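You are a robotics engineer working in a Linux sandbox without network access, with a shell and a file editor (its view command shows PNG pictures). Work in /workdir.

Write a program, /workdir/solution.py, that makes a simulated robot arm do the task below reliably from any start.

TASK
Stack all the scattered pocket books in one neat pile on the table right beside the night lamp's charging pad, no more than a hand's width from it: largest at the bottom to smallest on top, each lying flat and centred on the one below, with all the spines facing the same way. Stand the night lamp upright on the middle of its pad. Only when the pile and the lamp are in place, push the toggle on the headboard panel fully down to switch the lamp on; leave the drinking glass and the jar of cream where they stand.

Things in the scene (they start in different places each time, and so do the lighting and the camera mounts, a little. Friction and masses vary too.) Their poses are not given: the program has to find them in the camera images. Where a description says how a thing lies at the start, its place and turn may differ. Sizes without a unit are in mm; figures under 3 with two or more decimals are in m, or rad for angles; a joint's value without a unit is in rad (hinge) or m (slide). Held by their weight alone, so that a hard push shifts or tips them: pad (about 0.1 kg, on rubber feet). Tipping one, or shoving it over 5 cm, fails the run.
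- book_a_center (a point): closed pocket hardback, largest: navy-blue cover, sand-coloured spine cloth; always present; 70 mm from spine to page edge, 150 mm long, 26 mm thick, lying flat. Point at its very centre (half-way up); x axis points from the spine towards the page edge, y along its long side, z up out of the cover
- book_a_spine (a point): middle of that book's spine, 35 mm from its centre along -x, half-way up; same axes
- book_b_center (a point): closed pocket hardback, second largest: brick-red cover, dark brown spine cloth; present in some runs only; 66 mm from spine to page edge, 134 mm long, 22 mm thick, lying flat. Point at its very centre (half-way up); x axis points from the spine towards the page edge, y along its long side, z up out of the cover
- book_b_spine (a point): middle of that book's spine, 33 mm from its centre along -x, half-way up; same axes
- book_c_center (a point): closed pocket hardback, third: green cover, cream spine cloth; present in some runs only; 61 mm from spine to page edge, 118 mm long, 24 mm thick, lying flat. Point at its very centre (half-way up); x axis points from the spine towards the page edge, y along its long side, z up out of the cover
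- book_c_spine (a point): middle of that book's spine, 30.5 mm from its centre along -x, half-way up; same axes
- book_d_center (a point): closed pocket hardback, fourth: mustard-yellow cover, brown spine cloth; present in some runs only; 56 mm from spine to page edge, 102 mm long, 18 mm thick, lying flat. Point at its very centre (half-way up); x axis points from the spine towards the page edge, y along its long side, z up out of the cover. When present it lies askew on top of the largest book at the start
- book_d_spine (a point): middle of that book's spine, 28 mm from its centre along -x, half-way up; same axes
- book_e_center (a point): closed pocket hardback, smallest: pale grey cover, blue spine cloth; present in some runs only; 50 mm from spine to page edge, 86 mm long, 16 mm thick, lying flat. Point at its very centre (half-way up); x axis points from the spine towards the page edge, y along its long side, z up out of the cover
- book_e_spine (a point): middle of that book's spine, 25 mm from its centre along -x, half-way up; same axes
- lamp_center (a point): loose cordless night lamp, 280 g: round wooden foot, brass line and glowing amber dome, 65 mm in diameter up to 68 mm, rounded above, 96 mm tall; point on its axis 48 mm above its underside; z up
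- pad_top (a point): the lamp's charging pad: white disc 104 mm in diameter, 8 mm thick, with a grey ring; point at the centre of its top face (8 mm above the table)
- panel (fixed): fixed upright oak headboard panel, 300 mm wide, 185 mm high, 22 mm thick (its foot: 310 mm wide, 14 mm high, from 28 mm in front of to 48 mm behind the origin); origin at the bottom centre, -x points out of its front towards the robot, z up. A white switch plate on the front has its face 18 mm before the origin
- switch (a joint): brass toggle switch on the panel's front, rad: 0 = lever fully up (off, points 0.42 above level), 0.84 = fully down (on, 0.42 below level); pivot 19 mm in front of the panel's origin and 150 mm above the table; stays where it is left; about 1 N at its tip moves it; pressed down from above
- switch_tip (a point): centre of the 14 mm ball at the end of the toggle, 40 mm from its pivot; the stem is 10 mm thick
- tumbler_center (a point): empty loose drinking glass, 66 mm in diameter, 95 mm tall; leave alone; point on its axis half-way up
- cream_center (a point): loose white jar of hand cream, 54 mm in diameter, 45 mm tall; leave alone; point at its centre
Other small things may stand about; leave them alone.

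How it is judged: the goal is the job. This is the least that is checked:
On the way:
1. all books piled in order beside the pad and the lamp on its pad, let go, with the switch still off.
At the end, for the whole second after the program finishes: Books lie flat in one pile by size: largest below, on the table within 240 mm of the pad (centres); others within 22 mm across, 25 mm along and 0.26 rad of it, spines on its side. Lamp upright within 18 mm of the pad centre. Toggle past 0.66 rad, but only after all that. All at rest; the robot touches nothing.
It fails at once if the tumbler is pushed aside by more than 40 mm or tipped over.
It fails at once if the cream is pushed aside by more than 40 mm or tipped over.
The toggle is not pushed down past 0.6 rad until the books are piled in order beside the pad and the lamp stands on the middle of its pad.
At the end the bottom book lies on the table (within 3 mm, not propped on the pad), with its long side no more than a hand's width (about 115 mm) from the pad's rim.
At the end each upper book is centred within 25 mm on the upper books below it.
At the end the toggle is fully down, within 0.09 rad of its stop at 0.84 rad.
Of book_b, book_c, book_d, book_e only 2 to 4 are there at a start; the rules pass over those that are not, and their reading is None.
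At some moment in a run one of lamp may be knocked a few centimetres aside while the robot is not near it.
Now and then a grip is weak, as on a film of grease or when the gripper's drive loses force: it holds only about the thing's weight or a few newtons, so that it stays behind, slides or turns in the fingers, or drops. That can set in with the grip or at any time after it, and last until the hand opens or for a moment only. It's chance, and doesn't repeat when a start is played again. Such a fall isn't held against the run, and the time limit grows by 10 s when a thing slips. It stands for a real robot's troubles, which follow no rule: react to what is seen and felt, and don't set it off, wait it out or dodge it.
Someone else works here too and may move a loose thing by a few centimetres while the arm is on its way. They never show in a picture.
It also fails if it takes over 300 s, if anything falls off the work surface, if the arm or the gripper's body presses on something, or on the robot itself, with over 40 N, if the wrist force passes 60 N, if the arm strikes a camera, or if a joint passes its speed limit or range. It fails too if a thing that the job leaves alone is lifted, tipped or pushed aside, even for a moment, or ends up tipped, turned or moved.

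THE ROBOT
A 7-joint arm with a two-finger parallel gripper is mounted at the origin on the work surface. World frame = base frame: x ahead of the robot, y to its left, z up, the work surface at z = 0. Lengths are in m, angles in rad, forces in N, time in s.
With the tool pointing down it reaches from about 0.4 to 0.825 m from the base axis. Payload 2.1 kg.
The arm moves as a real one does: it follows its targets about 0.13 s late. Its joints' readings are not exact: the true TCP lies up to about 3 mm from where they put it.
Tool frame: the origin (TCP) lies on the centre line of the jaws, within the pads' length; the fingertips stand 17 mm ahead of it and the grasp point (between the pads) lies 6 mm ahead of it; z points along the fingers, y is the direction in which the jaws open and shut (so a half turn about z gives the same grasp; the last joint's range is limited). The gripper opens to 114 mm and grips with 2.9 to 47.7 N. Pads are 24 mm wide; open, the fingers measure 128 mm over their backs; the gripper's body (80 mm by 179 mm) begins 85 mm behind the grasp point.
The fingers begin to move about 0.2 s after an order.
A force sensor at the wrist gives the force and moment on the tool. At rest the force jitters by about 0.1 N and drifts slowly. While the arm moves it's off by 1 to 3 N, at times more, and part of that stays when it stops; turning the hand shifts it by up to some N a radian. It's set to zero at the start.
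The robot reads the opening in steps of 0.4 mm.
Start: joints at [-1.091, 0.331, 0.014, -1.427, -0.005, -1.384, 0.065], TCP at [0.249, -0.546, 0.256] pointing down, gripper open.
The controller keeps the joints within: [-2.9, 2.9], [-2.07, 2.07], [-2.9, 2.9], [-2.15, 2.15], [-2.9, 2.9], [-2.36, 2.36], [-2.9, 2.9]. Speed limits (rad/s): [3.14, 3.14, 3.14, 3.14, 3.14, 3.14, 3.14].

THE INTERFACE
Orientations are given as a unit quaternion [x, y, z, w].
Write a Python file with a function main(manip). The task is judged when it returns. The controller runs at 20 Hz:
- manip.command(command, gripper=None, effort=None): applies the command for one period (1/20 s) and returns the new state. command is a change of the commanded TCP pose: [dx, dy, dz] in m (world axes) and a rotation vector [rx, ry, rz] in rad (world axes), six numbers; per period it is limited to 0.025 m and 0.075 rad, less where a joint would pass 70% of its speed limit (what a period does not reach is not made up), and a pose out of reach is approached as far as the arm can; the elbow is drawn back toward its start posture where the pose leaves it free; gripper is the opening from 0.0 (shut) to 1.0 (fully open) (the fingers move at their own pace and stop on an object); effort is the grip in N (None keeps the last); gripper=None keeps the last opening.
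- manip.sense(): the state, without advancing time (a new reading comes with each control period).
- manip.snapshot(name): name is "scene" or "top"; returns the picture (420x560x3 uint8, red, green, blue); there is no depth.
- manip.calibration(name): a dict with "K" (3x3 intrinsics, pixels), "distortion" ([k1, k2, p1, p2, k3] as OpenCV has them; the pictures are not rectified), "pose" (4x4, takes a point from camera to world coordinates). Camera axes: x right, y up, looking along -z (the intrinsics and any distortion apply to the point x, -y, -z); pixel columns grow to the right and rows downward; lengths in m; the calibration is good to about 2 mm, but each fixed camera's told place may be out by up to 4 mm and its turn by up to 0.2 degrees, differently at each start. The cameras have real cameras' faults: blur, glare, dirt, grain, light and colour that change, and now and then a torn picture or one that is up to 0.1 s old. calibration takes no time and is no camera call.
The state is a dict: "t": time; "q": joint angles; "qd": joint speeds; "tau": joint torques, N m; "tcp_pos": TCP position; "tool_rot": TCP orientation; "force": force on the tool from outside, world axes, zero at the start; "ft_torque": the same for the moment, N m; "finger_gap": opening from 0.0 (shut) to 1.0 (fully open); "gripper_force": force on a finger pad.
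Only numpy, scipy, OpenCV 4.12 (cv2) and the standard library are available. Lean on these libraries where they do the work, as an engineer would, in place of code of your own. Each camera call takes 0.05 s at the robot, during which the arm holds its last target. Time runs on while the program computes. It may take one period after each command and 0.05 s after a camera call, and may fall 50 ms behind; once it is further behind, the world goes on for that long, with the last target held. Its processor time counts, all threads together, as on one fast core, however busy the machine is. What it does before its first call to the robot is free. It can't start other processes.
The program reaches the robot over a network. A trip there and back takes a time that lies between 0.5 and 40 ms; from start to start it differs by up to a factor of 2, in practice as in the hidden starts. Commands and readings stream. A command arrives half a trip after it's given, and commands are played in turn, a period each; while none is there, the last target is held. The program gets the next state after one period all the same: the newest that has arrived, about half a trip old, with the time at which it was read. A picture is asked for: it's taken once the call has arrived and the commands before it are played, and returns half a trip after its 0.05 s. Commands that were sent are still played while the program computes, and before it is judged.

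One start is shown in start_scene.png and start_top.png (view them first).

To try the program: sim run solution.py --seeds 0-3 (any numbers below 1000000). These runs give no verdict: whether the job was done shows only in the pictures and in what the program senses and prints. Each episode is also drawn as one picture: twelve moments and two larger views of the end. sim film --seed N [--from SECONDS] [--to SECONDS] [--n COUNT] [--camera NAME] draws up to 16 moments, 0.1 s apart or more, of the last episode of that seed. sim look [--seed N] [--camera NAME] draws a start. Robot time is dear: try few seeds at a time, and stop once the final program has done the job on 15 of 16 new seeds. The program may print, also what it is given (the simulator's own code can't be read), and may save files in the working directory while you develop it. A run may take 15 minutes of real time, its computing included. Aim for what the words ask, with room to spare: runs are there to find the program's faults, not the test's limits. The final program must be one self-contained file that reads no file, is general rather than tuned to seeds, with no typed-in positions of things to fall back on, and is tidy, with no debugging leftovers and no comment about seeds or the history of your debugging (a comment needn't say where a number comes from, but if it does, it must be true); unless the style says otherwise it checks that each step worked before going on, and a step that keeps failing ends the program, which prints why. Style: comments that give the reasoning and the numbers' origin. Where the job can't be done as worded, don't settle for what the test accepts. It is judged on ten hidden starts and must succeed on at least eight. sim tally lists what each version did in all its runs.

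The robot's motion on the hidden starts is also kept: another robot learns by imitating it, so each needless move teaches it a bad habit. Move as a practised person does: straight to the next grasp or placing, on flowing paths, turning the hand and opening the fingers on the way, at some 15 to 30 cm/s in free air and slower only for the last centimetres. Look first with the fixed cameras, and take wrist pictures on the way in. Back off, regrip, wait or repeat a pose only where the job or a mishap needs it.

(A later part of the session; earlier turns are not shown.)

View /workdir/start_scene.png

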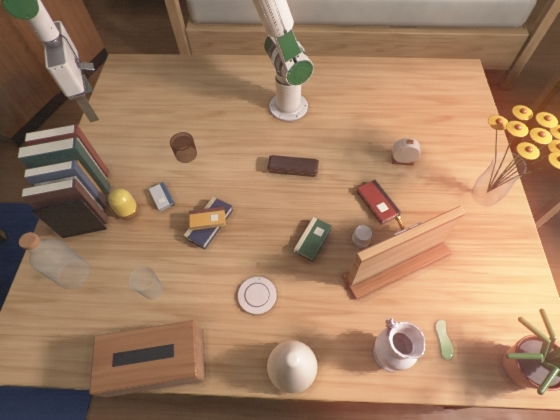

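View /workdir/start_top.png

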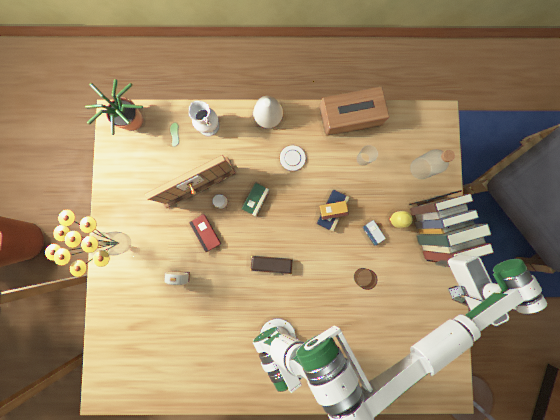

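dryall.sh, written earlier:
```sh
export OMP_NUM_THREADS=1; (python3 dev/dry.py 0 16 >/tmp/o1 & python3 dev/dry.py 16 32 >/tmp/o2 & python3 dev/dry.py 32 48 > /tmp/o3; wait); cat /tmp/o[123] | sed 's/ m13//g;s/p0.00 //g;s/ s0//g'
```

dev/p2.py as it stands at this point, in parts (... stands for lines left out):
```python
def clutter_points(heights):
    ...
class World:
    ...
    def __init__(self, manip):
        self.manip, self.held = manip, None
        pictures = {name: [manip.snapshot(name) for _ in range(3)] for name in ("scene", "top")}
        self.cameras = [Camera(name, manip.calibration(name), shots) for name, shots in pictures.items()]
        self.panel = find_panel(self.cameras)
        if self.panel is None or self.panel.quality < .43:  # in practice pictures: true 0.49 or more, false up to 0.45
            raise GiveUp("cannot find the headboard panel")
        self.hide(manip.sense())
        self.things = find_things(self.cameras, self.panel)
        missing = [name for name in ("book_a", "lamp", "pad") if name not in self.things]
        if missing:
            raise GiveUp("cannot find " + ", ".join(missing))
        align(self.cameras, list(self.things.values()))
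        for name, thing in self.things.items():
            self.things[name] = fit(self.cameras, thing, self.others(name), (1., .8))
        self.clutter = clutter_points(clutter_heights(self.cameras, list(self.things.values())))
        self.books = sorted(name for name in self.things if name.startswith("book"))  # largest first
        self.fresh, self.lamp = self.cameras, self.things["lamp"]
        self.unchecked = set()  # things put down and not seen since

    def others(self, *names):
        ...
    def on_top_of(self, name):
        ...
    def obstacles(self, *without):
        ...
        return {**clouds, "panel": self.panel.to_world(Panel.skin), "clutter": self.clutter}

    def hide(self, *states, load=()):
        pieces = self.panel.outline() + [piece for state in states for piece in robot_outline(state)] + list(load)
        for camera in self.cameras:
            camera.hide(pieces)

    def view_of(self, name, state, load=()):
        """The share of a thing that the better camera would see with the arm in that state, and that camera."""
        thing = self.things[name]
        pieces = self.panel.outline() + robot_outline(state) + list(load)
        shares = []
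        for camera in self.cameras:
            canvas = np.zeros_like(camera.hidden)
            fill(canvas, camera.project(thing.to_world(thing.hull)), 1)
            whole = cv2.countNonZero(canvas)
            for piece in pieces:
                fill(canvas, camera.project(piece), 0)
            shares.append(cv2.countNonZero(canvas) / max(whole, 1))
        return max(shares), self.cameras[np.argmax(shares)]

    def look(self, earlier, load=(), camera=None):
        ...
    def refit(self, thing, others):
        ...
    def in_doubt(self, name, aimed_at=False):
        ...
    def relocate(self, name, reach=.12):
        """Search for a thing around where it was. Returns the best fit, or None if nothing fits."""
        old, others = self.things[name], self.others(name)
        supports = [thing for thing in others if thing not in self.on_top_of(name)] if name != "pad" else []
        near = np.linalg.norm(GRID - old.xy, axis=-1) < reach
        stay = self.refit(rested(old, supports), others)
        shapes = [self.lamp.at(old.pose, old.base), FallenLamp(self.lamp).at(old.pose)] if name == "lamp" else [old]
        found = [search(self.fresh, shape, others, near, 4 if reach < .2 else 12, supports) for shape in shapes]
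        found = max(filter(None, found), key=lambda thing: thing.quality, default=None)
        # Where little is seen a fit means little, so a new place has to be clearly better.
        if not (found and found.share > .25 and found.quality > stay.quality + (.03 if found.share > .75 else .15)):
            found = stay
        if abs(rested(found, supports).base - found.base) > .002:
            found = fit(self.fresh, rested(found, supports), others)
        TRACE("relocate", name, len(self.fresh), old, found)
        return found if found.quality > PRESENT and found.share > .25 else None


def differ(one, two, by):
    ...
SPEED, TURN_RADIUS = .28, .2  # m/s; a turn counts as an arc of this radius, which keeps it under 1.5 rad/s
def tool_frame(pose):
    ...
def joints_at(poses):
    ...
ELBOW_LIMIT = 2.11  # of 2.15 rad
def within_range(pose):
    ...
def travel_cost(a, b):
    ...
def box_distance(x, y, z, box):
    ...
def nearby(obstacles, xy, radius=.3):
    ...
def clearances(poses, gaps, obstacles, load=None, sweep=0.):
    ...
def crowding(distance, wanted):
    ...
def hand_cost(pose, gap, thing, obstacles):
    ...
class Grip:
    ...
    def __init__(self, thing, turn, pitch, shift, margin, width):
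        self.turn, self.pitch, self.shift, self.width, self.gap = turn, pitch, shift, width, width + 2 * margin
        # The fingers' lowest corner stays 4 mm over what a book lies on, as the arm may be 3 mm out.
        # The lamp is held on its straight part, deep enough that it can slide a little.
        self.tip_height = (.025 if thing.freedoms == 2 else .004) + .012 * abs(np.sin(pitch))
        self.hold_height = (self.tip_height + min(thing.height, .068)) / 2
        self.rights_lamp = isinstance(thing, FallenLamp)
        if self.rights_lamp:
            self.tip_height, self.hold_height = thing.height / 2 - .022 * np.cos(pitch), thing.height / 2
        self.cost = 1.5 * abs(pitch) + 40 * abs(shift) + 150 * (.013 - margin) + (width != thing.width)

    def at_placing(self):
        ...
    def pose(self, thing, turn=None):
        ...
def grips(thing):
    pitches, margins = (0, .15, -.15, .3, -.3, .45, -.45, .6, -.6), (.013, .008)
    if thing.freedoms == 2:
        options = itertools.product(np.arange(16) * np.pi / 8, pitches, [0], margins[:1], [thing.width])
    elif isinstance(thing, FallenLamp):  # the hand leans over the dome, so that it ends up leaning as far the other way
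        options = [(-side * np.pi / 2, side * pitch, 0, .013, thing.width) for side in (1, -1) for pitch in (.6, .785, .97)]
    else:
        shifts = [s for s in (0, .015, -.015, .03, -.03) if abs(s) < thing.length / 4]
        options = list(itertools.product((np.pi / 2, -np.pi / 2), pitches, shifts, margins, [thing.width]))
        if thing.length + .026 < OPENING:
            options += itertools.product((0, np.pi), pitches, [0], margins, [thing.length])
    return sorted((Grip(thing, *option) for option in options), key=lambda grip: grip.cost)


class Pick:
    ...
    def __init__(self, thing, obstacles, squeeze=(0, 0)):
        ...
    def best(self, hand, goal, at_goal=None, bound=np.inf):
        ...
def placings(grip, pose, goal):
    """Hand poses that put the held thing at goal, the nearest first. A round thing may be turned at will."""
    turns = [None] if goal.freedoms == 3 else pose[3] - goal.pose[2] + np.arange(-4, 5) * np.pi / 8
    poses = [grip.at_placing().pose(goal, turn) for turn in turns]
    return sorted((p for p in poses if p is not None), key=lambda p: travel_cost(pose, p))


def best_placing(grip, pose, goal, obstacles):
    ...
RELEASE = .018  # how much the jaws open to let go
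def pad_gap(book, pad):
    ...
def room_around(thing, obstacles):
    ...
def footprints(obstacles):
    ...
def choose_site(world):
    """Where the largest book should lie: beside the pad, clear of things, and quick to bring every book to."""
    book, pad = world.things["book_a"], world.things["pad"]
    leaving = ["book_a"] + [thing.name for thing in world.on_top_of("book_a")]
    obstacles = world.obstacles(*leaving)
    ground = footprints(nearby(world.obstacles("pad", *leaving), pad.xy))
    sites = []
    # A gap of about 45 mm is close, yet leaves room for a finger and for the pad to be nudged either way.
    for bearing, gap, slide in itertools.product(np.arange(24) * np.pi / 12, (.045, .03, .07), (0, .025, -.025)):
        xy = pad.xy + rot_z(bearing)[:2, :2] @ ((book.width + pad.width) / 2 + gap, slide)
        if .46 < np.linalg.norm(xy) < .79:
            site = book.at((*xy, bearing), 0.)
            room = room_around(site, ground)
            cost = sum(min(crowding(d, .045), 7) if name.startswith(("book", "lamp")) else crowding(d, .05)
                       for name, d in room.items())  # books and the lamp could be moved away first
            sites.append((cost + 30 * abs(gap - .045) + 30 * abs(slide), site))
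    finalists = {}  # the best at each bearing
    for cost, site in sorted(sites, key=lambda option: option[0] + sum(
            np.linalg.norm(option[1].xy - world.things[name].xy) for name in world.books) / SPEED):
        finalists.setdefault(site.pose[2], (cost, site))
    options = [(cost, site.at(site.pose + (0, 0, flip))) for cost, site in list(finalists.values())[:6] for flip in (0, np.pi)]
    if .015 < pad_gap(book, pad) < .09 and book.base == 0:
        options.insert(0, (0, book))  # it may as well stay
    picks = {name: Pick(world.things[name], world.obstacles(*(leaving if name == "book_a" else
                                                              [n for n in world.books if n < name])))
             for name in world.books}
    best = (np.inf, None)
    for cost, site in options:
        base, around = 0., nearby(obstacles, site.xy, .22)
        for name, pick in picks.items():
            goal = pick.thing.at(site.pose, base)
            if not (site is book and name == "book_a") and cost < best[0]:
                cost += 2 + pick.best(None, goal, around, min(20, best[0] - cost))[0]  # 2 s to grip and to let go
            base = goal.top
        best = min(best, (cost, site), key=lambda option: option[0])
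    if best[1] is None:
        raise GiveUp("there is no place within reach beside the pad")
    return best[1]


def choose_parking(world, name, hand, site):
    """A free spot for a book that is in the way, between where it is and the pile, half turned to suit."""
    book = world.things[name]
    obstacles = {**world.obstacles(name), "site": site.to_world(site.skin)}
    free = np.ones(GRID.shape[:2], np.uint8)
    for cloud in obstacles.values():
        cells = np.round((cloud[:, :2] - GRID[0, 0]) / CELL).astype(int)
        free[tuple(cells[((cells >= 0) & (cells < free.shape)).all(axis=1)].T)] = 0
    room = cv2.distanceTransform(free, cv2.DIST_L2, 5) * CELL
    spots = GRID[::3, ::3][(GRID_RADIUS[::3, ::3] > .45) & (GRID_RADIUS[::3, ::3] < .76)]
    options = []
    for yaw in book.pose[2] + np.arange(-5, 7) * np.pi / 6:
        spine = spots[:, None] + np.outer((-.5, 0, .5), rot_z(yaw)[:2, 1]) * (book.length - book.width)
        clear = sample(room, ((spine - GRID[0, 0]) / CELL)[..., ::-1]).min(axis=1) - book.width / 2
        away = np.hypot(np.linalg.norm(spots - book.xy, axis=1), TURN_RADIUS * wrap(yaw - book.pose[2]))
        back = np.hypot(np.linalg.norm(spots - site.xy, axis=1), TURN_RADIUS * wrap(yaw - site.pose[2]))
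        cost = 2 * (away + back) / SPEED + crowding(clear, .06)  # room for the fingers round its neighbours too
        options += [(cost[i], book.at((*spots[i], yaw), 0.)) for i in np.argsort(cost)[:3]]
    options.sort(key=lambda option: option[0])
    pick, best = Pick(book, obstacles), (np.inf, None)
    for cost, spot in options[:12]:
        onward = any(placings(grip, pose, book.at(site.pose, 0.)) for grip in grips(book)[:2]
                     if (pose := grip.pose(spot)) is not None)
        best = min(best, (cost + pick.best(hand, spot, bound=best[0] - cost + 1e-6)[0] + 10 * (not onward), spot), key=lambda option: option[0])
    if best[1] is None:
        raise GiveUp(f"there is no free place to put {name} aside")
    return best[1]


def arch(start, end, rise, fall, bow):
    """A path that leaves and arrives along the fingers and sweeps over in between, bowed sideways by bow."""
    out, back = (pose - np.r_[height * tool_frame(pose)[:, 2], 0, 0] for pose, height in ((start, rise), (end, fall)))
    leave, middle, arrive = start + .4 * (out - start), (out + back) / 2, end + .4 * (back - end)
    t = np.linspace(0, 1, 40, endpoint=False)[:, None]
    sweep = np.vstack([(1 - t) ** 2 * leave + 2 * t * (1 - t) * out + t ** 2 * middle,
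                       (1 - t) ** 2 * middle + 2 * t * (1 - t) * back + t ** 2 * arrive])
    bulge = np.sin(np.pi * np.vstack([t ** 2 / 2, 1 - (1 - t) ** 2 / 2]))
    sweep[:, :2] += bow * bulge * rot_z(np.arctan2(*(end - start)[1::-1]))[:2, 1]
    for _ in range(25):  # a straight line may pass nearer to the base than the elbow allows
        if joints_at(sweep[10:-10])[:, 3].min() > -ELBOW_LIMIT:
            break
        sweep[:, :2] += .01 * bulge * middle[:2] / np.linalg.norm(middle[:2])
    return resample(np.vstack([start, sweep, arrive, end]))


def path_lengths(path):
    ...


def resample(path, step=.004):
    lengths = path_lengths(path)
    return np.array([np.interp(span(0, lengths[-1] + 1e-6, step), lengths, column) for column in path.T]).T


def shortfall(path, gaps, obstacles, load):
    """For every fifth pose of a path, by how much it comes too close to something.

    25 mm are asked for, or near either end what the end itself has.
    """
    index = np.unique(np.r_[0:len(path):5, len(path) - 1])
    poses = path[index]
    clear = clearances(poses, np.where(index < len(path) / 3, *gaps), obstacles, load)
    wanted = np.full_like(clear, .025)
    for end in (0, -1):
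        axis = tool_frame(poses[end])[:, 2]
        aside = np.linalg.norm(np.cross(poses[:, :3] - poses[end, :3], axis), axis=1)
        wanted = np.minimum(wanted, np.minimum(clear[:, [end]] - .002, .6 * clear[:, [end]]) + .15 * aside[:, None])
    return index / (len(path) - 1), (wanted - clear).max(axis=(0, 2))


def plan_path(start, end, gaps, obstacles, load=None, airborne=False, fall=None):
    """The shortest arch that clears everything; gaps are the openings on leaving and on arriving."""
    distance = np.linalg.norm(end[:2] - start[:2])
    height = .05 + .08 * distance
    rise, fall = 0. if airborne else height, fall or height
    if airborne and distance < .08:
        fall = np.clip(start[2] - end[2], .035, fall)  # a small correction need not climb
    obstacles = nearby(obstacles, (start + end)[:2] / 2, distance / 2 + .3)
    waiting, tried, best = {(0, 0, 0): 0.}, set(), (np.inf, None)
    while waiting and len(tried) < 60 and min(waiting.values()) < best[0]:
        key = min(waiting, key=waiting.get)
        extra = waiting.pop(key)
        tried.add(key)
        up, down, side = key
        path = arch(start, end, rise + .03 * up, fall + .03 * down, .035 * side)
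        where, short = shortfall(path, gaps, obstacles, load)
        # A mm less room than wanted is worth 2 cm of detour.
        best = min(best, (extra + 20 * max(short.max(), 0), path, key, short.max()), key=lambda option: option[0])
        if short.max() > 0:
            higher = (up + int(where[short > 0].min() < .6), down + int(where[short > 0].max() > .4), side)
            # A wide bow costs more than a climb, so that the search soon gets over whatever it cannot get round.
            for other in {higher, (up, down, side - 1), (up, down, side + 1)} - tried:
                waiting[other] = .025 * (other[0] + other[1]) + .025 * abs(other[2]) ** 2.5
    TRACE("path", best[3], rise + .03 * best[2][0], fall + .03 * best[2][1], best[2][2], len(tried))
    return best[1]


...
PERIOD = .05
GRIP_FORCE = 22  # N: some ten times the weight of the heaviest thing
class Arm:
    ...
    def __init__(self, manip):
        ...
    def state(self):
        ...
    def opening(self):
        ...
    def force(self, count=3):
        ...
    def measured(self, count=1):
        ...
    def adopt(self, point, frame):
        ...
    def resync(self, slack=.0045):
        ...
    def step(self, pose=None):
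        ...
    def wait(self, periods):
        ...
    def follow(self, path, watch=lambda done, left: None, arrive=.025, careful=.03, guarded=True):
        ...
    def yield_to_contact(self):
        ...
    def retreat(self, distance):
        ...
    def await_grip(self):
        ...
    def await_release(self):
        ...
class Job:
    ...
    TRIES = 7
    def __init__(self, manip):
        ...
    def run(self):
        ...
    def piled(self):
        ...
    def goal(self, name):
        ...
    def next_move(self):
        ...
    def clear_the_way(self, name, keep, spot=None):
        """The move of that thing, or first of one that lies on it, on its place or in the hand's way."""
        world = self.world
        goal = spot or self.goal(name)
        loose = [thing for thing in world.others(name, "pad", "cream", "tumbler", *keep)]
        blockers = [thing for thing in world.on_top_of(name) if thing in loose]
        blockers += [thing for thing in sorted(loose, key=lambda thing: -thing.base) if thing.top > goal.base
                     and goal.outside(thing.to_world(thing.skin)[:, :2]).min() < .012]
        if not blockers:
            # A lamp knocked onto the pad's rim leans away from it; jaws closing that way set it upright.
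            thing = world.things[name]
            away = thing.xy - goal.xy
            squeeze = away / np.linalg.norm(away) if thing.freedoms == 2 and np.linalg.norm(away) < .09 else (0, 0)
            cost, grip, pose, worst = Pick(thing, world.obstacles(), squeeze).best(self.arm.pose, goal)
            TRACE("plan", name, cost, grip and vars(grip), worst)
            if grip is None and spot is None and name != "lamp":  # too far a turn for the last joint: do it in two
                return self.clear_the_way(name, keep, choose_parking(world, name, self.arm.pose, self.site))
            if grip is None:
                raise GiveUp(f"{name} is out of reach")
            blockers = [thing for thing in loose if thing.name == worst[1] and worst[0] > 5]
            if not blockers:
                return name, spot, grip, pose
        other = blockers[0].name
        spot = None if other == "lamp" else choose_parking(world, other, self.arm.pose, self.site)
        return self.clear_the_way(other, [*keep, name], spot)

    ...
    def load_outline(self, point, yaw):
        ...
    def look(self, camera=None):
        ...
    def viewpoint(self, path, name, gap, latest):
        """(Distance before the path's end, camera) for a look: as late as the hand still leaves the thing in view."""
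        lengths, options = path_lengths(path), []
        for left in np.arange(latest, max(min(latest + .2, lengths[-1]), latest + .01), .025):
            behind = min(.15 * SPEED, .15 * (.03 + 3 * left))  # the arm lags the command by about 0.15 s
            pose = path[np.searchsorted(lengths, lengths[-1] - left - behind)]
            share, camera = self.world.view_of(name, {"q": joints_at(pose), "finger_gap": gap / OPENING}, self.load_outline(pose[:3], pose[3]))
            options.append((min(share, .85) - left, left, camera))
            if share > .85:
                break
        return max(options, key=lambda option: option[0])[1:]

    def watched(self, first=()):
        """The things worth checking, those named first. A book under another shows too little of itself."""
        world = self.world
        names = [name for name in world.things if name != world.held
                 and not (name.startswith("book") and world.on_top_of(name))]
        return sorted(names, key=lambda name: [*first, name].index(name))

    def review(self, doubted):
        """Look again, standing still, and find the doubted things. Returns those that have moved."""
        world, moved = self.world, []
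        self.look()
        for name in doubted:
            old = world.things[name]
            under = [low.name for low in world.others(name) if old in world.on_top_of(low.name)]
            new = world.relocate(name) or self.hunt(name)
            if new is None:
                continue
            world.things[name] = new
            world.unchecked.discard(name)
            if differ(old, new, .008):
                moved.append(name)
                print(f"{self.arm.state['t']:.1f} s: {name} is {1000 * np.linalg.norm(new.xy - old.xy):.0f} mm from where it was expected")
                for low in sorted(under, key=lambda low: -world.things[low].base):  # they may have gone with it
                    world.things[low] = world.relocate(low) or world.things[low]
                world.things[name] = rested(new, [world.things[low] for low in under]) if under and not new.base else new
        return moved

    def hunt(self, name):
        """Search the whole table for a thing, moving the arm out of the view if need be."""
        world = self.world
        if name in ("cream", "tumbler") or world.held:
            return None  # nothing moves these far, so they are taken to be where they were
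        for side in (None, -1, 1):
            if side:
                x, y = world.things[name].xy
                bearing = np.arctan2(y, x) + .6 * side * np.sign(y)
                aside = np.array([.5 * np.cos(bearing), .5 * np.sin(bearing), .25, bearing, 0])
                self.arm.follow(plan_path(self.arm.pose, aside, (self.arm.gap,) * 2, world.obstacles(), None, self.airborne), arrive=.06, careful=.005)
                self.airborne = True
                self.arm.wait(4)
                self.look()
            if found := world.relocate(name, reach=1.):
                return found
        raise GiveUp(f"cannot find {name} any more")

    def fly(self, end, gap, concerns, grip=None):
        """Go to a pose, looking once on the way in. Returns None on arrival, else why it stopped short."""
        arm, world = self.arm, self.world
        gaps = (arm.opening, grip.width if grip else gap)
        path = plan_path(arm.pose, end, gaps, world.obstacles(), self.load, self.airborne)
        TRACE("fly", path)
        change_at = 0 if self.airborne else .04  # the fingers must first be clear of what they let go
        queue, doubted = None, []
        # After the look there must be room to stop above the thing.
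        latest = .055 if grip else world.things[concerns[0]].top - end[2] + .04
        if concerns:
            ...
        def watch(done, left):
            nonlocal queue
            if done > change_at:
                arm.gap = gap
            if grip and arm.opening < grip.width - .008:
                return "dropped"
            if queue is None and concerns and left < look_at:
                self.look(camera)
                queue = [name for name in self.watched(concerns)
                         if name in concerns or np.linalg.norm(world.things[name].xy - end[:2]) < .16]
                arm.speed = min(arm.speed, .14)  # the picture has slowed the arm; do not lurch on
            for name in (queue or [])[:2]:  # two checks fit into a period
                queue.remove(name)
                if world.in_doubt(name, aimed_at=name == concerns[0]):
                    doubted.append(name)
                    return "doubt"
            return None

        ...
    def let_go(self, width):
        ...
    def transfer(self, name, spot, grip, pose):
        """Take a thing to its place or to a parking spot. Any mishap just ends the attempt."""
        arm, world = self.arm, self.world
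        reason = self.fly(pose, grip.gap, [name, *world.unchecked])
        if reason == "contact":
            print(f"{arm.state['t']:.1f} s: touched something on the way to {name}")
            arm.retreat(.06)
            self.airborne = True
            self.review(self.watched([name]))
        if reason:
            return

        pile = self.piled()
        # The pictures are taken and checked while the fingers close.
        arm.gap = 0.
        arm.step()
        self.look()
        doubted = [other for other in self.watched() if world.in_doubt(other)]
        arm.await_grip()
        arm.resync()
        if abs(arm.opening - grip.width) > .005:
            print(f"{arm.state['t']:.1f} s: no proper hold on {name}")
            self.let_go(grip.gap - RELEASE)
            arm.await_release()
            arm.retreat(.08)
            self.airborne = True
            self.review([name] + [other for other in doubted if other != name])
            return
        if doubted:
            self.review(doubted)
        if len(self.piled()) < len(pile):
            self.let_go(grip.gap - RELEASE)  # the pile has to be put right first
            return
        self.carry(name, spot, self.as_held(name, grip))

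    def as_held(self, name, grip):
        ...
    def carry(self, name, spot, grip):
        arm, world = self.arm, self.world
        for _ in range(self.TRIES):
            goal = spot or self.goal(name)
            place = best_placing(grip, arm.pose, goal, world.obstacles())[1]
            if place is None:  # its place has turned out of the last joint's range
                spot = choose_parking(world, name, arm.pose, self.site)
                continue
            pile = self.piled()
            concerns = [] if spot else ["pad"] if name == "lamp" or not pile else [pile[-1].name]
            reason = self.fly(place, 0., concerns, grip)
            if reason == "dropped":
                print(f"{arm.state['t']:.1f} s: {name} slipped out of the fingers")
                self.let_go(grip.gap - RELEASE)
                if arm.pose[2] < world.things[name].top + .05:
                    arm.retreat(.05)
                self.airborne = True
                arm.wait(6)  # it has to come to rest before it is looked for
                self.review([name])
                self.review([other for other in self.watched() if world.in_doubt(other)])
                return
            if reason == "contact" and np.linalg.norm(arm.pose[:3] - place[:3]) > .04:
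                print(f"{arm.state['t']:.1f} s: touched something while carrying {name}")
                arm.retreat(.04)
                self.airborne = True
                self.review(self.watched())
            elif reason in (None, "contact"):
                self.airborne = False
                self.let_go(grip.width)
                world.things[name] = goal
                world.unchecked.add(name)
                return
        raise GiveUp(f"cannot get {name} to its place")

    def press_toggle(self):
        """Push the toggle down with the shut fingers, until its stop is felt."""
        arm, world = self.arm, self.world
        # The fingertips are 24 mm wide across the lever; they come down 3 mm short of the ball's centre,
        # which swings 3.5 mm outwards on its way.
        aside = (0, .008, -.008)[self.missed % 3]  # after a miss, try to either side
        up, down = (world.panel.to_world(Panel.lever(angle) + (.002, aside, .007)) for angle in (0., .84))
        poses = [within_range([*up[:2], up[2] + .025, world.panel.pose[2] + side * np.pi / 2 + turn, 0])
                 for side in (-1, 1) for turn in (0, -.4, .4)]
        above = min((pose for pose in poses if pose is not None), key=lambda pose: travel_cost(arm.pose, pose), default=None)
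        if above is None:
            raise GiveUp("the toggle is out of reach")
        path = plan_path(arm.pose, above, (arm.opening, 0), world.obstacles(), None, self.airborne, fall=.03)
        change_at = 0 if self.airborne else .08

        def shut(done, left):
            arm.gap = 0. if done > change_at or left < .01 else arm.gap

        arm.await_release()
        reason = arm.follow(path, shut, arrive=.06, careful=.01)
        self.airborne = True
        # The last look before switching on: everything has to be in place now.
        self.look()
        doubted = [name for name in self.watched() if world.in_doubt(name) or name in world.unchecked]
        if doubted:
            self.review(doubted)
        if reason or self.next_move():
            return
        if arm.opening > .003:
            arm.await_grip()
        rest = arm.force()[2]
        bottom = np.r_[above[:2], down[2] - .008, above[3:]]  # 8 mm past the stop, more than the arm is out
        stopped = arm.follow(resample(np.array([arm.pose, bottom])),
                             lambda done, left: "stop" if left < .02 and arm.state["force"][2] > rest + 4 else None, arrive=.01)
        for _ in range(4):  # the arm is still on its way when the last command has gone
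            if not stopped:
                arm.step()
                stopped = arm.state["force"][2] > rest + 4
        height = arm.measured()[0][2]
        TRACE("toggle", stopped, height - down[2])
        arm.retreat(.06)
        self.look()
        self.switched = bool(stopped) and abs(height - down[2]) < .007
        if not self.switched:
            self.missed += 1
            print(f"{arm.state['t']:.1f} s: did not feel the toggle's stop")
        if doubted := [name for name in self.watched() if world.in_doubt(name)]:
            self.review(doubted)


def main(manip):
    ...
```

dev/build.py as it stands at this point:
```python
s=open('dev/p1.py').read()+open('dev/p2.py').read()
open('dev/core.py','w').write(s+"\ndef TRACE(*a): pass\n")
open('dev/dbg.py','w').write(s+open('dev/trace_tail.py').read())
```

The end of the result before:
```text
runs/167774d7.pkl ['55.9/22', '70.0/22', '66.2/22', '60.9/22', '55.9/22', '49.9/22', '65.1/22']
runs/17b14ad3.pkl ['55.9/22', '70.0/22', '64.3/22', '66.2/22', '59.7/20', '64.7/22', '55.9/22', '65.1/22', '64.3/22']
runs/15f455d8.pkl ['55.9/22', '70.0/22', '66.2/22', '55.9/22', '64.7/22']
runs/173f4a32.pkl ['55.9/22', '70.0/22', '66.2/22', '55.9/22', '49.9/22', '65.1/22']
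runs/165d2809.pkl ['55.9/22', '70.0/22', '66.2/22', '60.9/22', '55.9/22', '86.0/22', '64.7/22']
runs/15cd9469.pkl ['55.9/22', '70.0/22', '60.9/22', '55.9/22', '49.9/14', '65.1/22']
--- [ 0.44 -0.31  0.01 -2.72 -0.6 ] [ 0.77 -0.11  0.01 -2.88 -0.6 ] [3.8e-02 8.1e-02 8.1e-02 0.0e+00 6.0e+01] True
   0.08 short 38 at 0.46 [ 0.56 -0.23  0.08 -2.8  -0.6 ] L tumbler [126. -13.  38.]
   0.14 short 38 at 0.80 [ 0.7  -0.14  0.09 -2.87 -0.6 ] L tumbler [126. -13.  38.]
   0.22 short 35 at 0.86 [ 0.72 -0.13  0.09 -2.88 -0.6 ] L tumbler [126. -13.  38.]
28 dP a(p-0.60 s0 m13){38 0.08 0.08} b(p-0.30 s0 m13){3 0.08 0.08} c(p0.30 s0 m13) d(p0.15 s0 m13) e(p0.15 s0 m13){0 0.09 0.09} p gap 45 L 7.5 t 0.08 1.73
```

```bash
cd /workdir; python3 - <<'E'
s=open('dev/p2.py').read()
def rep(a,b):
    global s
    assert s.count(a)>=1,a
    s=s.replace(a,b)
rep('''def arch(start, end, rise, fall, bow):
    """A path that leaves and arrives along the fingers and sweeps over in between, bowed sideways by bow."""
    out, back = (pose - np.r_[height * tool_frame(pose)[:, 2], 0, 0] for pose, height in ((start, rise), (end, fall)))
''','''def arch(start, end, rise, fall, bow):
    """A path that leaves along the vector rise, arrives against fall, and sweeps over in between, bowed to its left."""
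    out, back = start + (*rise, 0, 0), end + (*fall, 0, 0)
''')
rep('''        axis = tool_frame(poses[end])[:, 2]
        aside = np.linalg.norm(np.cross(poses[:, :3] - poses[end, :3], axis), axis=1)
''','''        aside = np.min([np.linalg.norm(np.cross(poses[:, :3] - poses[end, :3], way), axis=1)
                        for way in ways_out(poses[end])], axis=0)
''')
rep('''def shortfall(''','''def ways_out(pose):
    """Directions in which to leave a pose: back along the fingers or, if that differs, straight up."""
    return [-tool_frame(pose)[:, 2]] + [np.array([0, 0, 1.])] * int(abs(pose[4]) > .05)


def shortfall(''')
i=s.index("    waiting, tried, best =");j=s.index("    return best[1]\n\n\n# ---------------------------------------------------------------------------- moving")
s=s[:i]+'''    ways = list(itertools.product(ways_out(start), ways_out(end)[::1 if load is None else -1]))  # set down squarely
    # Best-first search over (ways, 3 cm steps higher at the start and at the end, 3.5 cm steps of bow).
    waiting, tried, best = {(way, 0, 0, 0): .01 * way for way in range(len(ways))}, set(), (np.inf, None)
    while waiting and len(tried) < 80 and min(waiting.values()) < best[0]:
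        way, up, down, side = key = min(waiting, key=waiting.get)
        extra = waiting.pop(key)
        tried.add(key)
        path = arch(start, end, (rise + .03 * up) * ways[way][0], (fall + .03 * down) * ways[way][1], .035 * side)
        where, short = shortfall(path, gaps, obstacles, load)
        # A mm less room than wanted is worth 2 cm of detour.
        best = min(best, (extra + 20 * max(short.max(), 0), path, key, short.max()), key=lambda option: option[0])
        if short.max() > 0:
            higher = (way, up + int(where[short > 0].min() < .6), down + int(where[short > 0].max() > .4), side)
            # A wide bow costs more than a climb, so that the search soon gets over whatever it cannot get round.
            for other in {higher, (way, up, down, side - 1), (way, up, down, side + 1)} - tried:
                waiting[other] = .01 * way + .025 * (other[1] + other[2] + abs(other[3]) ** 2.5)
    TRACE("path", best[3], rise + .03 * best[2][1], fall + .03 * best[2][2], best[2], len(tried))
'''+s[j:]
rep("if abs(arm.opening - grip.width) > .005:","# A square hold reads within 1 mm of the width. A thing that lies aslant may never give one.\n        if abs(arm.opening - grip.width) > .0025 * self.tries[name]:")
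open('dev/p2.py','w').write(s)
E
cat >> dev/build.py <<'E'
open('dev/drop.py','w').write(s+open('dev/trace_tail.py').read()+open('dev/drop_tail.py').read())
E
cat > dev/drop_tail.py <<'E'

# test rig only: opens the jaws in mid-carry to exercise the recovery
DROPS={'lamp':1.1,'book_a':1.2,'book_c':1.6,'book_e':1.4}
_ah=Job.as_held;_D=[None]
def as_held(self,name,grip):
    if name in DROPS: _D[0]=(self.arm.state['t']+DROPS.pop(name),grip.width)
    return _ah(self,name,grip)
Job.as_held=as_held
def command(s,c,gripper=None,effort=None):
    if _D[0] and 0<s.m.sense()['t']-_D[0][0]<.2: gripper=(_D[0][1]+.012)/OPENING
    return s.m.command(c,gripper=gripper,effort=effort)
Wrap.command=command
E
python3 dev/build.py;  bash dev/dryall.sh | grep -E "GIVE|\[|P.*P|\{[1-9]"; sim run dev/drop.py --seeds 10,12
```

```text
0 dP b(s15)[F book_d 9] c(p-0.15) d{0 0.06 0.06} e p gap 53 L 5.6 t 0.18 0.12
5 dP{1 0.07 0.07} a{0 0.06 0.06} b c(p0.60) d e p gap 45 L 7.1 t 0.08 0.54
9 dP a(p0.30) b c(p-0.15) d e p{0 0.10 0.13}{2 0.12 0.12} gap 45 L 7.6 t 0.41 0.47
10 dP(p0.30){3 0.07 0.07} a b c d(p0.30) e p gap 45 L 6.5 t 0.45 0.23
11 dP a b(p-0.30)[F book_e 12] c(s-15)[F clutter 12] d e p gap 45 L 6.6 t 0.11 0.16
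16 a(p-0.15) b c p{1 0.08 0.14} gap 45 L 4.3 t 0.06 0.12
17 dP a(p-0.15) b(p-0.15) d e p{1 0.10 0.10} gap 45 L 5.2 t 0.12 0.13
18 dP a b c d{1 0.11 0.11} e p gap 45 L 6.9 t 0.07 0.11
21 dP a[F book_b 12] b(p0.15) c d e p gap 30 L 6.3 t 0.09 0.12
22 dP a b(p-0.30) c d{1 0.06 0.06} e(p-0.15) p gap 45 L 6.4 t 0.08 0.14
26 dP a b{1 0.07 0.07} c d e p gap 30 L 6.9 t 0.07 0.17
31 dP(p0.15){1 0.07 0.07} a b(p-0.15) c d e(p-0.15) p gap 45 L 6.9 t 0.16 0.19
33 dP a b c d e p{1 0.08 0.11} gap 45 L 6.7 t 0.09 0.13
34 a b(p-0.30 s30)[B panel 9] e p gap 45 L 4.4 t 0.03 0.12
38 dP(p-0.15) a(p0.45) b(p-0.30){0 0.06 0.06} c d{1 0.06 0.06} e(s0) p gap 45 L 7.4 t 0.31 0.84
40 dP a c d{1 0.06 0.06} p gap 45 L 3.5 t 0.08 0.13
seed 10: ran (58.86 s, 3.57 s of it while the program computed)
  peaks (forces smoothed over 0.04 s; joint_speed as a share of its limit): {'wrist_N': 28.6, 'joint_speed': 0.45}
  printed:
    12.2 s: book_a slipped out of the fingers
    13.0 s: book_a is 253 mm from where it was expected
    31.9 s: book_c is 20 mm from where it was expected
    53.7 s: lamp slipped out of the fingers
    56.7 s: lamp is 319 mm from where it was expected
    gave up: lamp is out of reach
    KEY 1801d759
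seed 12: ran (15.75 s, 1.86 s of it while the program computed)
  peaks (forces smoothed over 0.04 s; joint_speed as a share of its limit): {'wrist_N': 3.18, 'joint_speed': 0.43}; upsets: ['lamp knocked at 12.0 s']
  printed:
    12.8 s: book_a slipped out of the fingers
    13.6 s: book_a is 395 mm from where it was expected
    13.6 s: lamp is 36 mm from where it was expected
    gave up: there is no free place to put book_a aside
    KEY 16fb7b8f
seed 10 drawn, picture: /workdir/pics/film_59_10.png
seed 12 drawn, picture: /workdir/pics/film_59_12.png
2 run
```

```bash
cd /workdir; python3 dev/an.py 1801d759 12 60 | grep -E "reloc|plan|flown .'" | cut -c1-130;python3 dev/an.py 16fb7b8f 12 60 | grep -E "reloc|plan|flown .'" | cut -c1-130; sim film --seed 10 --from 53 --to 57 --n 12
```

View /workdir/pics/film_59_10.png

View /workdir/pics/film_59_12.png

```text
12.22 flown ['dropped']
13.26 relocate book_a 2 d [1.  2.1 2.2] z 0.000 q -0.20 sh 1.00
13.26 relocate book_a 2 d [ 78.8 240.3  46.9] z 0.000 q 0.82 sh 0.27
13.53 plan book_a 0.4 {'pitch': 0.0, 'shift': 0.0, 'gap': 0.096} (np.float64(0.0), 'pad')
16.77 plan book_b 2.3 {'pitch': 0.0, 'shift': 0.0, 'gap': 0.092} (np.float64(0.0), 'pad')
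22.62 plan book_c 2.4 {'pitch': 0.0, 'shift': 0.0, 'gap': 0.087} (np.float64(0.0), 'cream')
29.18 flown ['contact']
29.23 plan book_d 2.3 {'pitch': 0.3, 'shift': 0.0, 'gap': 0.082} (np.float64(0.03354559284661952), 'tumbler')
32.11 relocate book_c 2 d [-5.7 19.4  2.6] z 0.048 q 0.81 sh 1.00
32.18 relocate book_b 2 d [-2.8  4.3  1.8] z 0.026 q 0.29 sh 0.23
32.24 relocate book_a 2 d [-3.7  6.5 -0.4] z 0.000 q 0.00 sh 0.07
32.24 flown ['doubt']
32.24 plan book_c 0.7 {'pitch': 0.0, 'shift': 0.0, 'gap': 0.087} (np.float64(0.0), 'pad')
36.94 plan book_d 2.3 {'pitch': 0.3, 'shift': 0.0, 'gap': 0.082} (np.float64(0.032150241390367505), 'tumbler')
43.27 plan book_e 1.2 {'pitch': 0.0, 'shift': 0.0, 'gap': 0.076} (np.float64(0.0), 'book_d')
47.92 plan lamp 2.1 {'pitch': 0.0, 'shift': 0.0, 'gap': 0.091} (np.float64(9.430219361211097e-06), 'clutter')
53.68 flown ['dropped']
54.74 relocate lamp 2 d [6.3 0.4 0. ] z 0.000 q -0.20 sh 1.00
54.93 relocate lamp 2 d [6.3 0.4 0. ] z 0.000 q -0.20 sh 1.00
57.12 relocate lamp 2 d [-83.  308.5  44.6] z 0.000 q 0.58 sh 1.00
57.37 relocate tumbler 2 d [-46.1  42.4   0. ] z 0.000 q 0.27 sh 1.00
57.37 plan lamp inf None None
12.78 flown ['dropped']
13.73 relocate book_a 2 d [-2.7  3.7  4.1] z 0.000 q -0.20 sh 1.00
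13.94 relocate book_a 2 d [-106.1 -380.   -82. ] z 0.000 q 0.59 sh 0.99
14.28 relocate lamp 2 d [20.3 29.8  0. ] z 0.000 q 0.65 sh 1.00
14.28 plan book_a inf None None
picture: /workdir/pics/part_0_10.png
```

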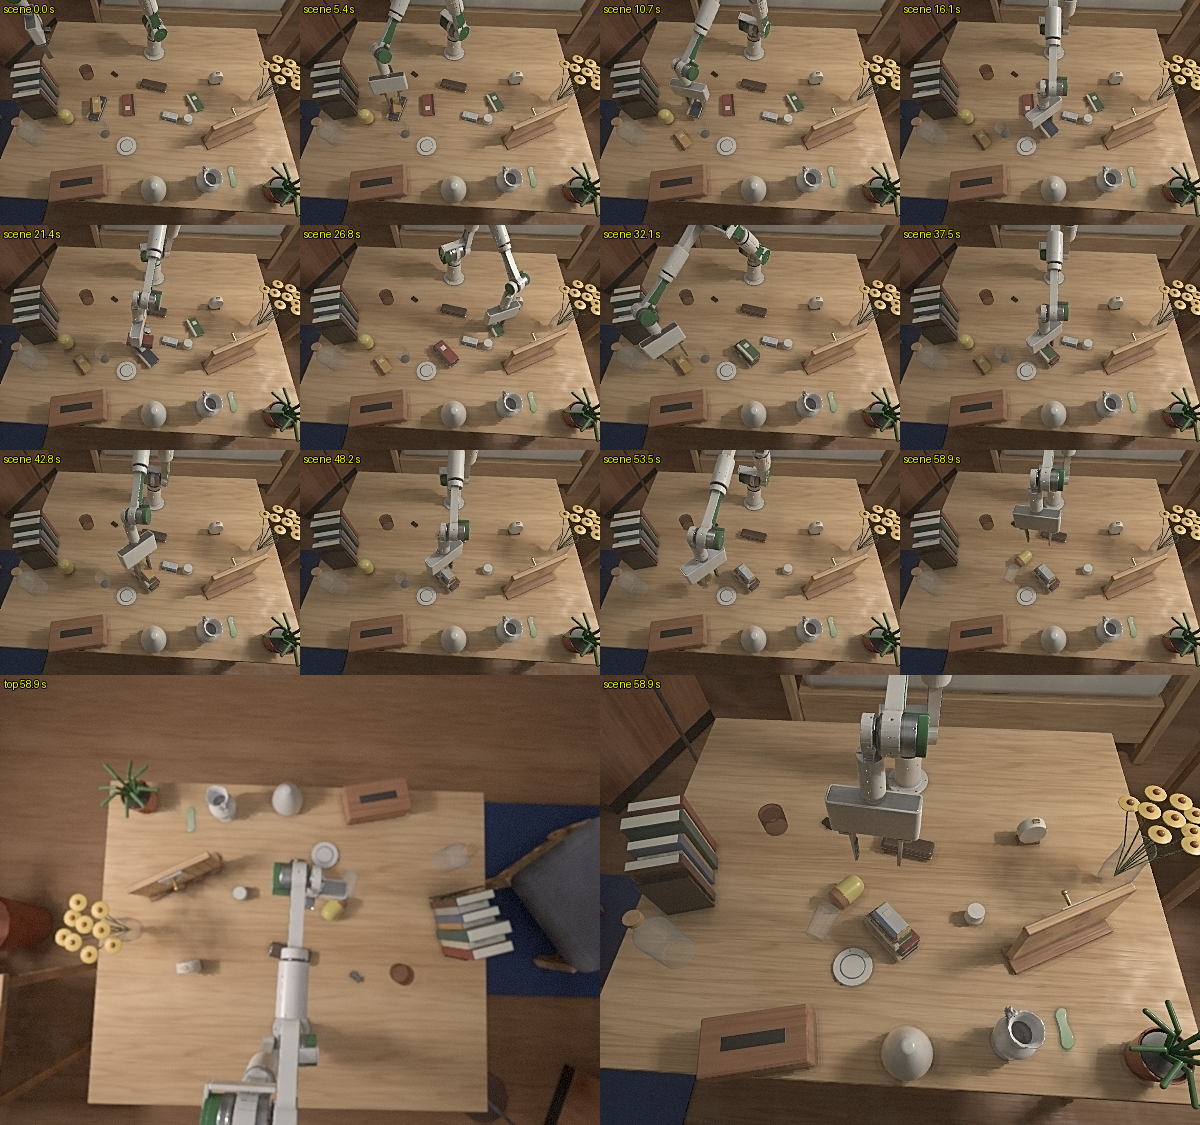

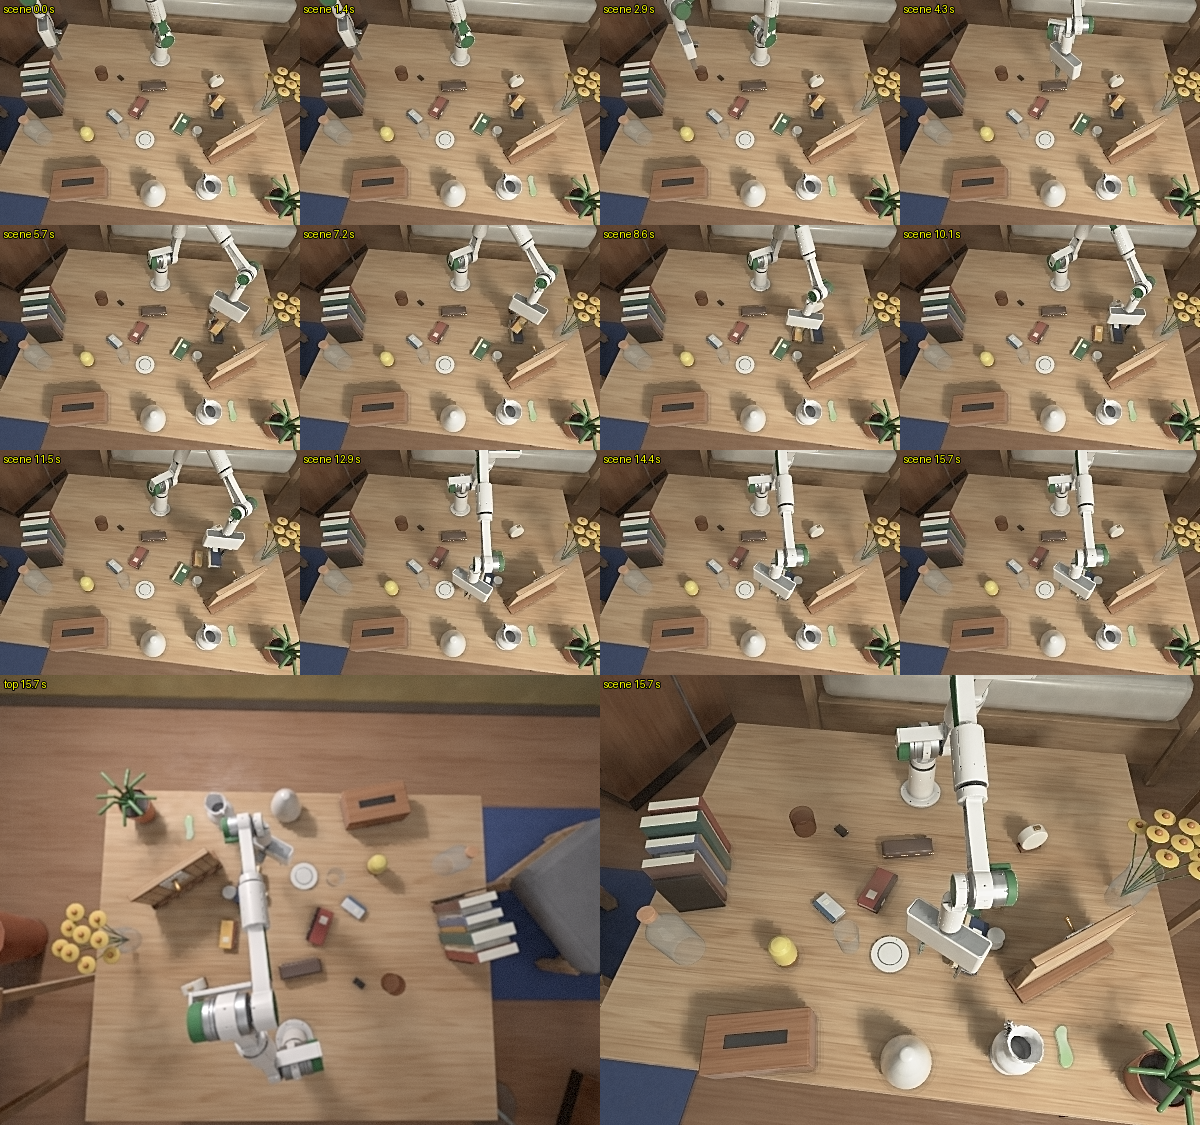

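```bash
cd /workdir; python3 - <<'E'
s=open('dev/p2.py').read()
def rep(a,b):
    global s
    assert s.count(a)>=1,a
    s=s.replace(a,b)
rep("        self.clutter = clutter_points(clutter_heights(self.cameras, list(self.things.values())))\n","        heights = clutter_heights(self.cameras, list(self.things.values()))\n        self.clutter, self.uncluttered = clutter_points(heights), heights == 0\n")
rep("near = np.linalg.norm(GRID - old.xy, axis=-1) < reach","near = (np.linalg.norm(GRID - old.xy, axis=-1) < reach) & self.uncluttered  # a dark case can pass for a book")
rep('''    def view_of(self, name, state, load=()):
        """The share of a thing that the better camera would see with the arm in that state, and that camera."""
        thing = self.things[name]
        pieces = self.panel.outline() + robot_outline(state) + list(load)
''','''    def view_of(self, thing, pose, gap, load=()):
        """The share of a thing that the better camera would see with the hand at that pose, and that camera."""
        pieces = self.panel.outline() + robot_outline({"q": joints_at(pose), "finger_gap": gap / OPENING}) + list(load)
''')
rep('''self.world.view_of(name, {"q": joints_at(pose), "finger_gap": gap / OPENING}, self.load_outline''','''self.world.view_of(self.world.things[name], pose, gap, self.load_outline''')
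i=s.index("    def hunt");j=s.index("    def fly(")
s=s[:i]+'''    def hunt(self, name):
        """Search more widely for a thing, moving the arm out of the view if need be."""
        arm, world = self.arm, self.world
        if name in ("cream", "tumbler") or world.held:
            return None  # the belief stands until the hand is free, or for things that nothing moves far
        found = world.relocate(name, .3)
        if found and found.share > .6 and found.quality > .55:
            return found
        area = Round("area", .22, .03, [("pad", (.11, .02))]).at(world.things[name].pose, 0.)
        bearing = np.arctan2(*area.xy[::-1])
        turn = arm.pose[3] - np.arctan2(arm.pose[1], arm.pose[0])
        views = [np.array([.5 * np.cos(b), .5 * np.sin(b), .22, b + np.clip(turn, -2, 2), 0])
                 for b in np.arange(-.8, .9, .1) if abs(b - bearing) > .25]
        views.sort(key=lambda pose: travel_cost(arm.pose, pose) + 20 * (1 - world.view_of(area, pose, arm.gap)[0]))
        for reach, view in ((.3, views[0]), (1., max(views, key=lambda pose: travel_cost(views[0], pose)))):
            arm.follow(plan_path(arm.pose, view, (arm.gap,) * 2, world.obstacles(), airborne=True, fall=.01),
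                       arrive=.06, careful=.005)
            self.airborne = True
            self.look()
            if found := world.relocate(name, reach):
                return found
        raise GiveUp(f"cannot find {name} any more")

'''+s[j:]
rep('''            new = world.relocate(name) or self.hunt(name)
''','''            new = None if name == fallen else world.relocate(name)
            new = new or self.hunt(name)
''')
rep("def review(self, doubted):","def review(self, doubted, fallen=None):")
rep('''            if differ(old, new, .008):
                moved.append(name)
''','''            if differ(old, new, .008):
''')
rep("        world, moved = self.world, []\n","        world = self.world\n");rep("        return moved\n","");rep(" Returns those that have moved.","")
rep('''            under = [low.name for low in world.others(name) if old in world.on_top_of(low.name)]
''','''            under = [low.name for low in world.others(name) if old in world.on_top_of(low.name)] * (name != fallen)
''')
i=s.index('''                print(f"{arm.state['t']:.1f} s: {name} slipped''');j=s.index('''            if reason == "contact" and np.linalg''')
s=s[:i]+'''                self.recover(name, grip)
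                return
'''+s[j:]
rep('''    def press_toggle''','''    def recover(self, name, grip):
        """The fingers have closed on nothing: find the thing, and whatever it may have knocked."""
        arm, world = self.arm, self.world
        print(f"{arm.state['t']:.1f} s: {name} slipped out of the fingers")
        self.let_go(grip.gap - RELEASE)
        thing = world.things[name]
        lost_at = arm.history[0]["tcp_pos"][:2]  # the oldest reading is from about when it went
        world.things[name] = rested(thing.at((*lost_at, thing.pose[2])), world.others(name))
        arm.await_release()
        if arm.pose[2] < world.things[name].top + .03:
            arm.retreat(.04)
        self.airborne = True
        arm.wait(6)  # it has to come to rest before it is looked for
        self.review([name], fallen=name)
        if doubted := [other for other in self.watched() if world.in_doubt(other)]:
            self.review(doubted)

    def press_toggle''')
rep("supports = [thing for thing in others if thing not in self.on_top_of(name)] if name != \"pad\" else []","riders = self.on_top_of(name) if reach < .2 else []\n        supports = [thing for thing in others if thing not in riders and name != \"pad\"]")
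rep("arm.opening < grip.width - .008","arm.opening < grip.width - .004")
# lamp turning
rep('''        self.rights_lamp = isinstance(thing, FallenLamp)
        if self.rights_lamp:
''','''        self.rights_lamp = isinstance(thing, FallenLamp) and pitch != 0
        if isinstance(thing, FallenLamp):
''')
rep("for pitch in (.6, .785, .97)]","for pitch in (0, .6, .785, .97)]")
rep('''    elif isinstance(thing, FallenLamp):  # the hand leans over the dome, so that it ends up leaning as far the other way
''','''    elif isinstance(thing, FallenLamp):  # to right it the hand leans over the dome, and ends up leaning the other way
''')
rep('''    turns = [None] if goal.freedoms == 3''','''    if grip.keeps_lamp_down and goal.freedoms == 2 or grip.rights_lamp and goal.freedoms == 3:
        return []
    turns = [None] if goal.freedoms == 3''')
rep('''        if isinstance(thing, FallenLamp):
            self.tip''','''        self.keeps_lamp_down = isinstance(thing, FallenLamp) and pitch == 0
        if isinstance(thing, FallenLamp):
            self.tip''')
i=s.index("    pick, best = Pick(book, obstacles)");j=s.index("        raise GiveUp(f\"there is no free place")
s=s[:i]+'''    # From the spot it must be possible to go on to its own place in one plain move.
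    final = world.lamp.at(world.things["pad"].pose, .008) if name == "lamp" else book.at(site.pose, 0.)
    plain = [grip for grip in grips(book) if grip.rights_lamp or grip.cost < .01]
    options = [(cost, spot) for cost, spot in options
               if any(placings(grip, pose, final) for grip in plain if (pose := grip.pose(spot)) is not None)]
    pick, best = Pick(book, obstacles), (np.inf, None)
    for cost, spot in options[:12]:
        best = min(best, (cost + pick.best(hand, spot, bound=best[0] - cost + 1e-6)[0], spot), key=lambda option: option[0])
    if best[1] is None:
'''+s[j:]
rep('if grip is None and spot is None and name != "lamp":  # too far a turn for the last joint: do it in two','if grip is None and spot is None:  # too far a turn or lean for the arm: do it in two')
rep('raise GiveUp(f"there is no free place to put {name} aside")','raise GiveUp(f"{name} is out of reach, or there is no free place to put it aside")')
rep('''A free spot for a book that is in the way, between where it is and the pile, half turned to suit.''','''A free spot for a book that is in the way (or a fallen lamp), between where it is and the pile.''')
# keep loads off the glass
rep('''        # A mm less room than wanted is worth 2 cm of detour.
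        best = min(best, (extra + 20 * max(short.max(), 0), path, key, short.max()), key=lambda option: option[0])
        if short.max() > 0:
            higher = (way, up + int(where[short > 0].min() < .6), down + int(where[short > 0].max() > .4), side)
''','''        over = max([0] + [reach - np.linalg.norm(path[:, :2] - xy, axis=1).min() for xy, reach in fragile])
        # A mm less room than wanted is worth 2 cm of detour; a mm further over the glass or the jar, 5 mm.
        best = min(best, (extra + 20 * max(short.max(), 0) + 5 * over, path, key, short.max()), key=lambda option: option[0])
        if short.max() > 0 or over > .005:
            higher = (way, up + int((where[short > 0] < .6).any()), down + int((where[short > 0] > .4).any()), side)
''')
rep('''    # Best-first search''','''    # A load may drop, so it had better not pass within 9 cm of the glass or the jar, unless an end is that near.
    fragile = [obstacles[name][:, :2].mean(axis=0) for name in ("tumbler", "cream")
               if load is not None and len(obstacles.get(name, ()))]
    fragile = [(xy, min(.09, np.linalg.norm(start[:2] - xy), np.linalg.norm(end[:2] - xy))) for xy in fragile]
    # Best-first search''')
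rep("abs(other[3]) ** 2.5)","abs(other[3]) ** 2 * .7)")
rep("            # A wide bow costs more than a climb, so that the search soon gets over whatever it cannot get round.\n","")
open('dev/p2.py','w').write(s)
E
sed -i "s/DROPS={.*/DROPS={'lamp':.85,'book_a':1.2,'book_c':1.3,'book_e':1.2}/" dev/drop_tail.py
python3 dev/build.py;  bash dev/dryall.sh | grep -E "GIVE|Err|\[|P.*P|\{[3-9]|\{[0-9][0-9]| 1\...$"; sim run dev/drop.py --seeds 10,12
```

```text
0 dP b(s15)[F book_d 9] c(p-0.15) d{0 0.06 0.06} e p gap 53 L 5.6 t 0.18 0.12
10 dP(p0.30){3 0.07 0.07} a b c d(p0.30) e p gap 45 L 6.6 t 0.41 1.01
11 dP a b(p-0.30)[F book_e 12] c(s-15)[F clutter 12] d e p gap 45 L 6.6 t 0.11 0.30
14 dP(p-0.15) a(p0.30){4 0.07 0.07} p b d gap 45 L 4.9 t 0.20 1.08
21 dP a[F book_b 12] b(p0.15) c d e p gap 30 L 6.3 t 0.09 0.13
28 dP a(p-0.60){2 0.14 0.20} b(p-0.30) c(p0.30) d(p0.15) e(p0.15){0 0.09 0.09} p gap 45 L 7.7 t 0.08 1.63
34 a b(p-0.30 s30)[B panel 9] e p gap 45 L 4.4 t 0.03 0.12
38 dP(p-0.15) a(p0.45) b(p-0.30){0 0.06 0.06} c d{1 0.06 0.06} e(s0) p gap 45 L 7.4 t 0.30 1.00
seed 10: ran (76.88 s, 4.62 s of it while the program computed)
  peaks (forces smoothed over 0.04 s; joint_speed as a share of its limit): {'wrist_N': 24.69, 'joint_speed': 0.45}; upsets: ['lamp knocked at 58.9 s']
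  printed:
    11.9 s: book_a slipped out of the fingers
    14.8 s: book_a is 5 mm from where it was expected
    31.1 s: book_c slipped out of the fingers
    32.4 s: book_c is 61 mm from where it was expected
    55.6 s: lamp slipped out of the fingers
    58.4 s: lamp is 23 mm from where it was expected
    60.5 s: lamp is 75 mm from where it was expected
    64.2 s: lamp slipped out of the fingers
    done: books piled, lamp on its pad, switch on
    KEY 1801d759
seed 12: ran (46.75 s, 7.72 s of it while the program computed)
  peaks (forces smoothed over 0.04 s; joint_speed as a share of its limit): {'wrist_N': 43.09, 'joint_speed': 0.43}; upsets: ['lamp knocked at 12.0 s']
  printed:
    12.2 s: book_a slipped out of the fingers
    15.0 s: book_a is 58 mm from where it was expected
    15.0 s: lamp is 36 mm from where it was expected
    17.3 s: touched something on the way to book_c
    21.6 s: touched something on the way to book_c
    25.8 s: touched something on the way to book_c
    30.1 s: touched something on the way to book_c
    34.4 s: touched something on the way to book_c
    38.7 s: touched something on the way to book_c
    42.7 s: touched something on the way to book_c
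    gave up: book_c is still not in place after 7 tries
    KEY 16fb7b8f
seed 10 drawn, picture: /workdir/pics/film_61_10.png
seed 12 drawn, picture: /workdir/pics/film_61_12.png
2 run
```

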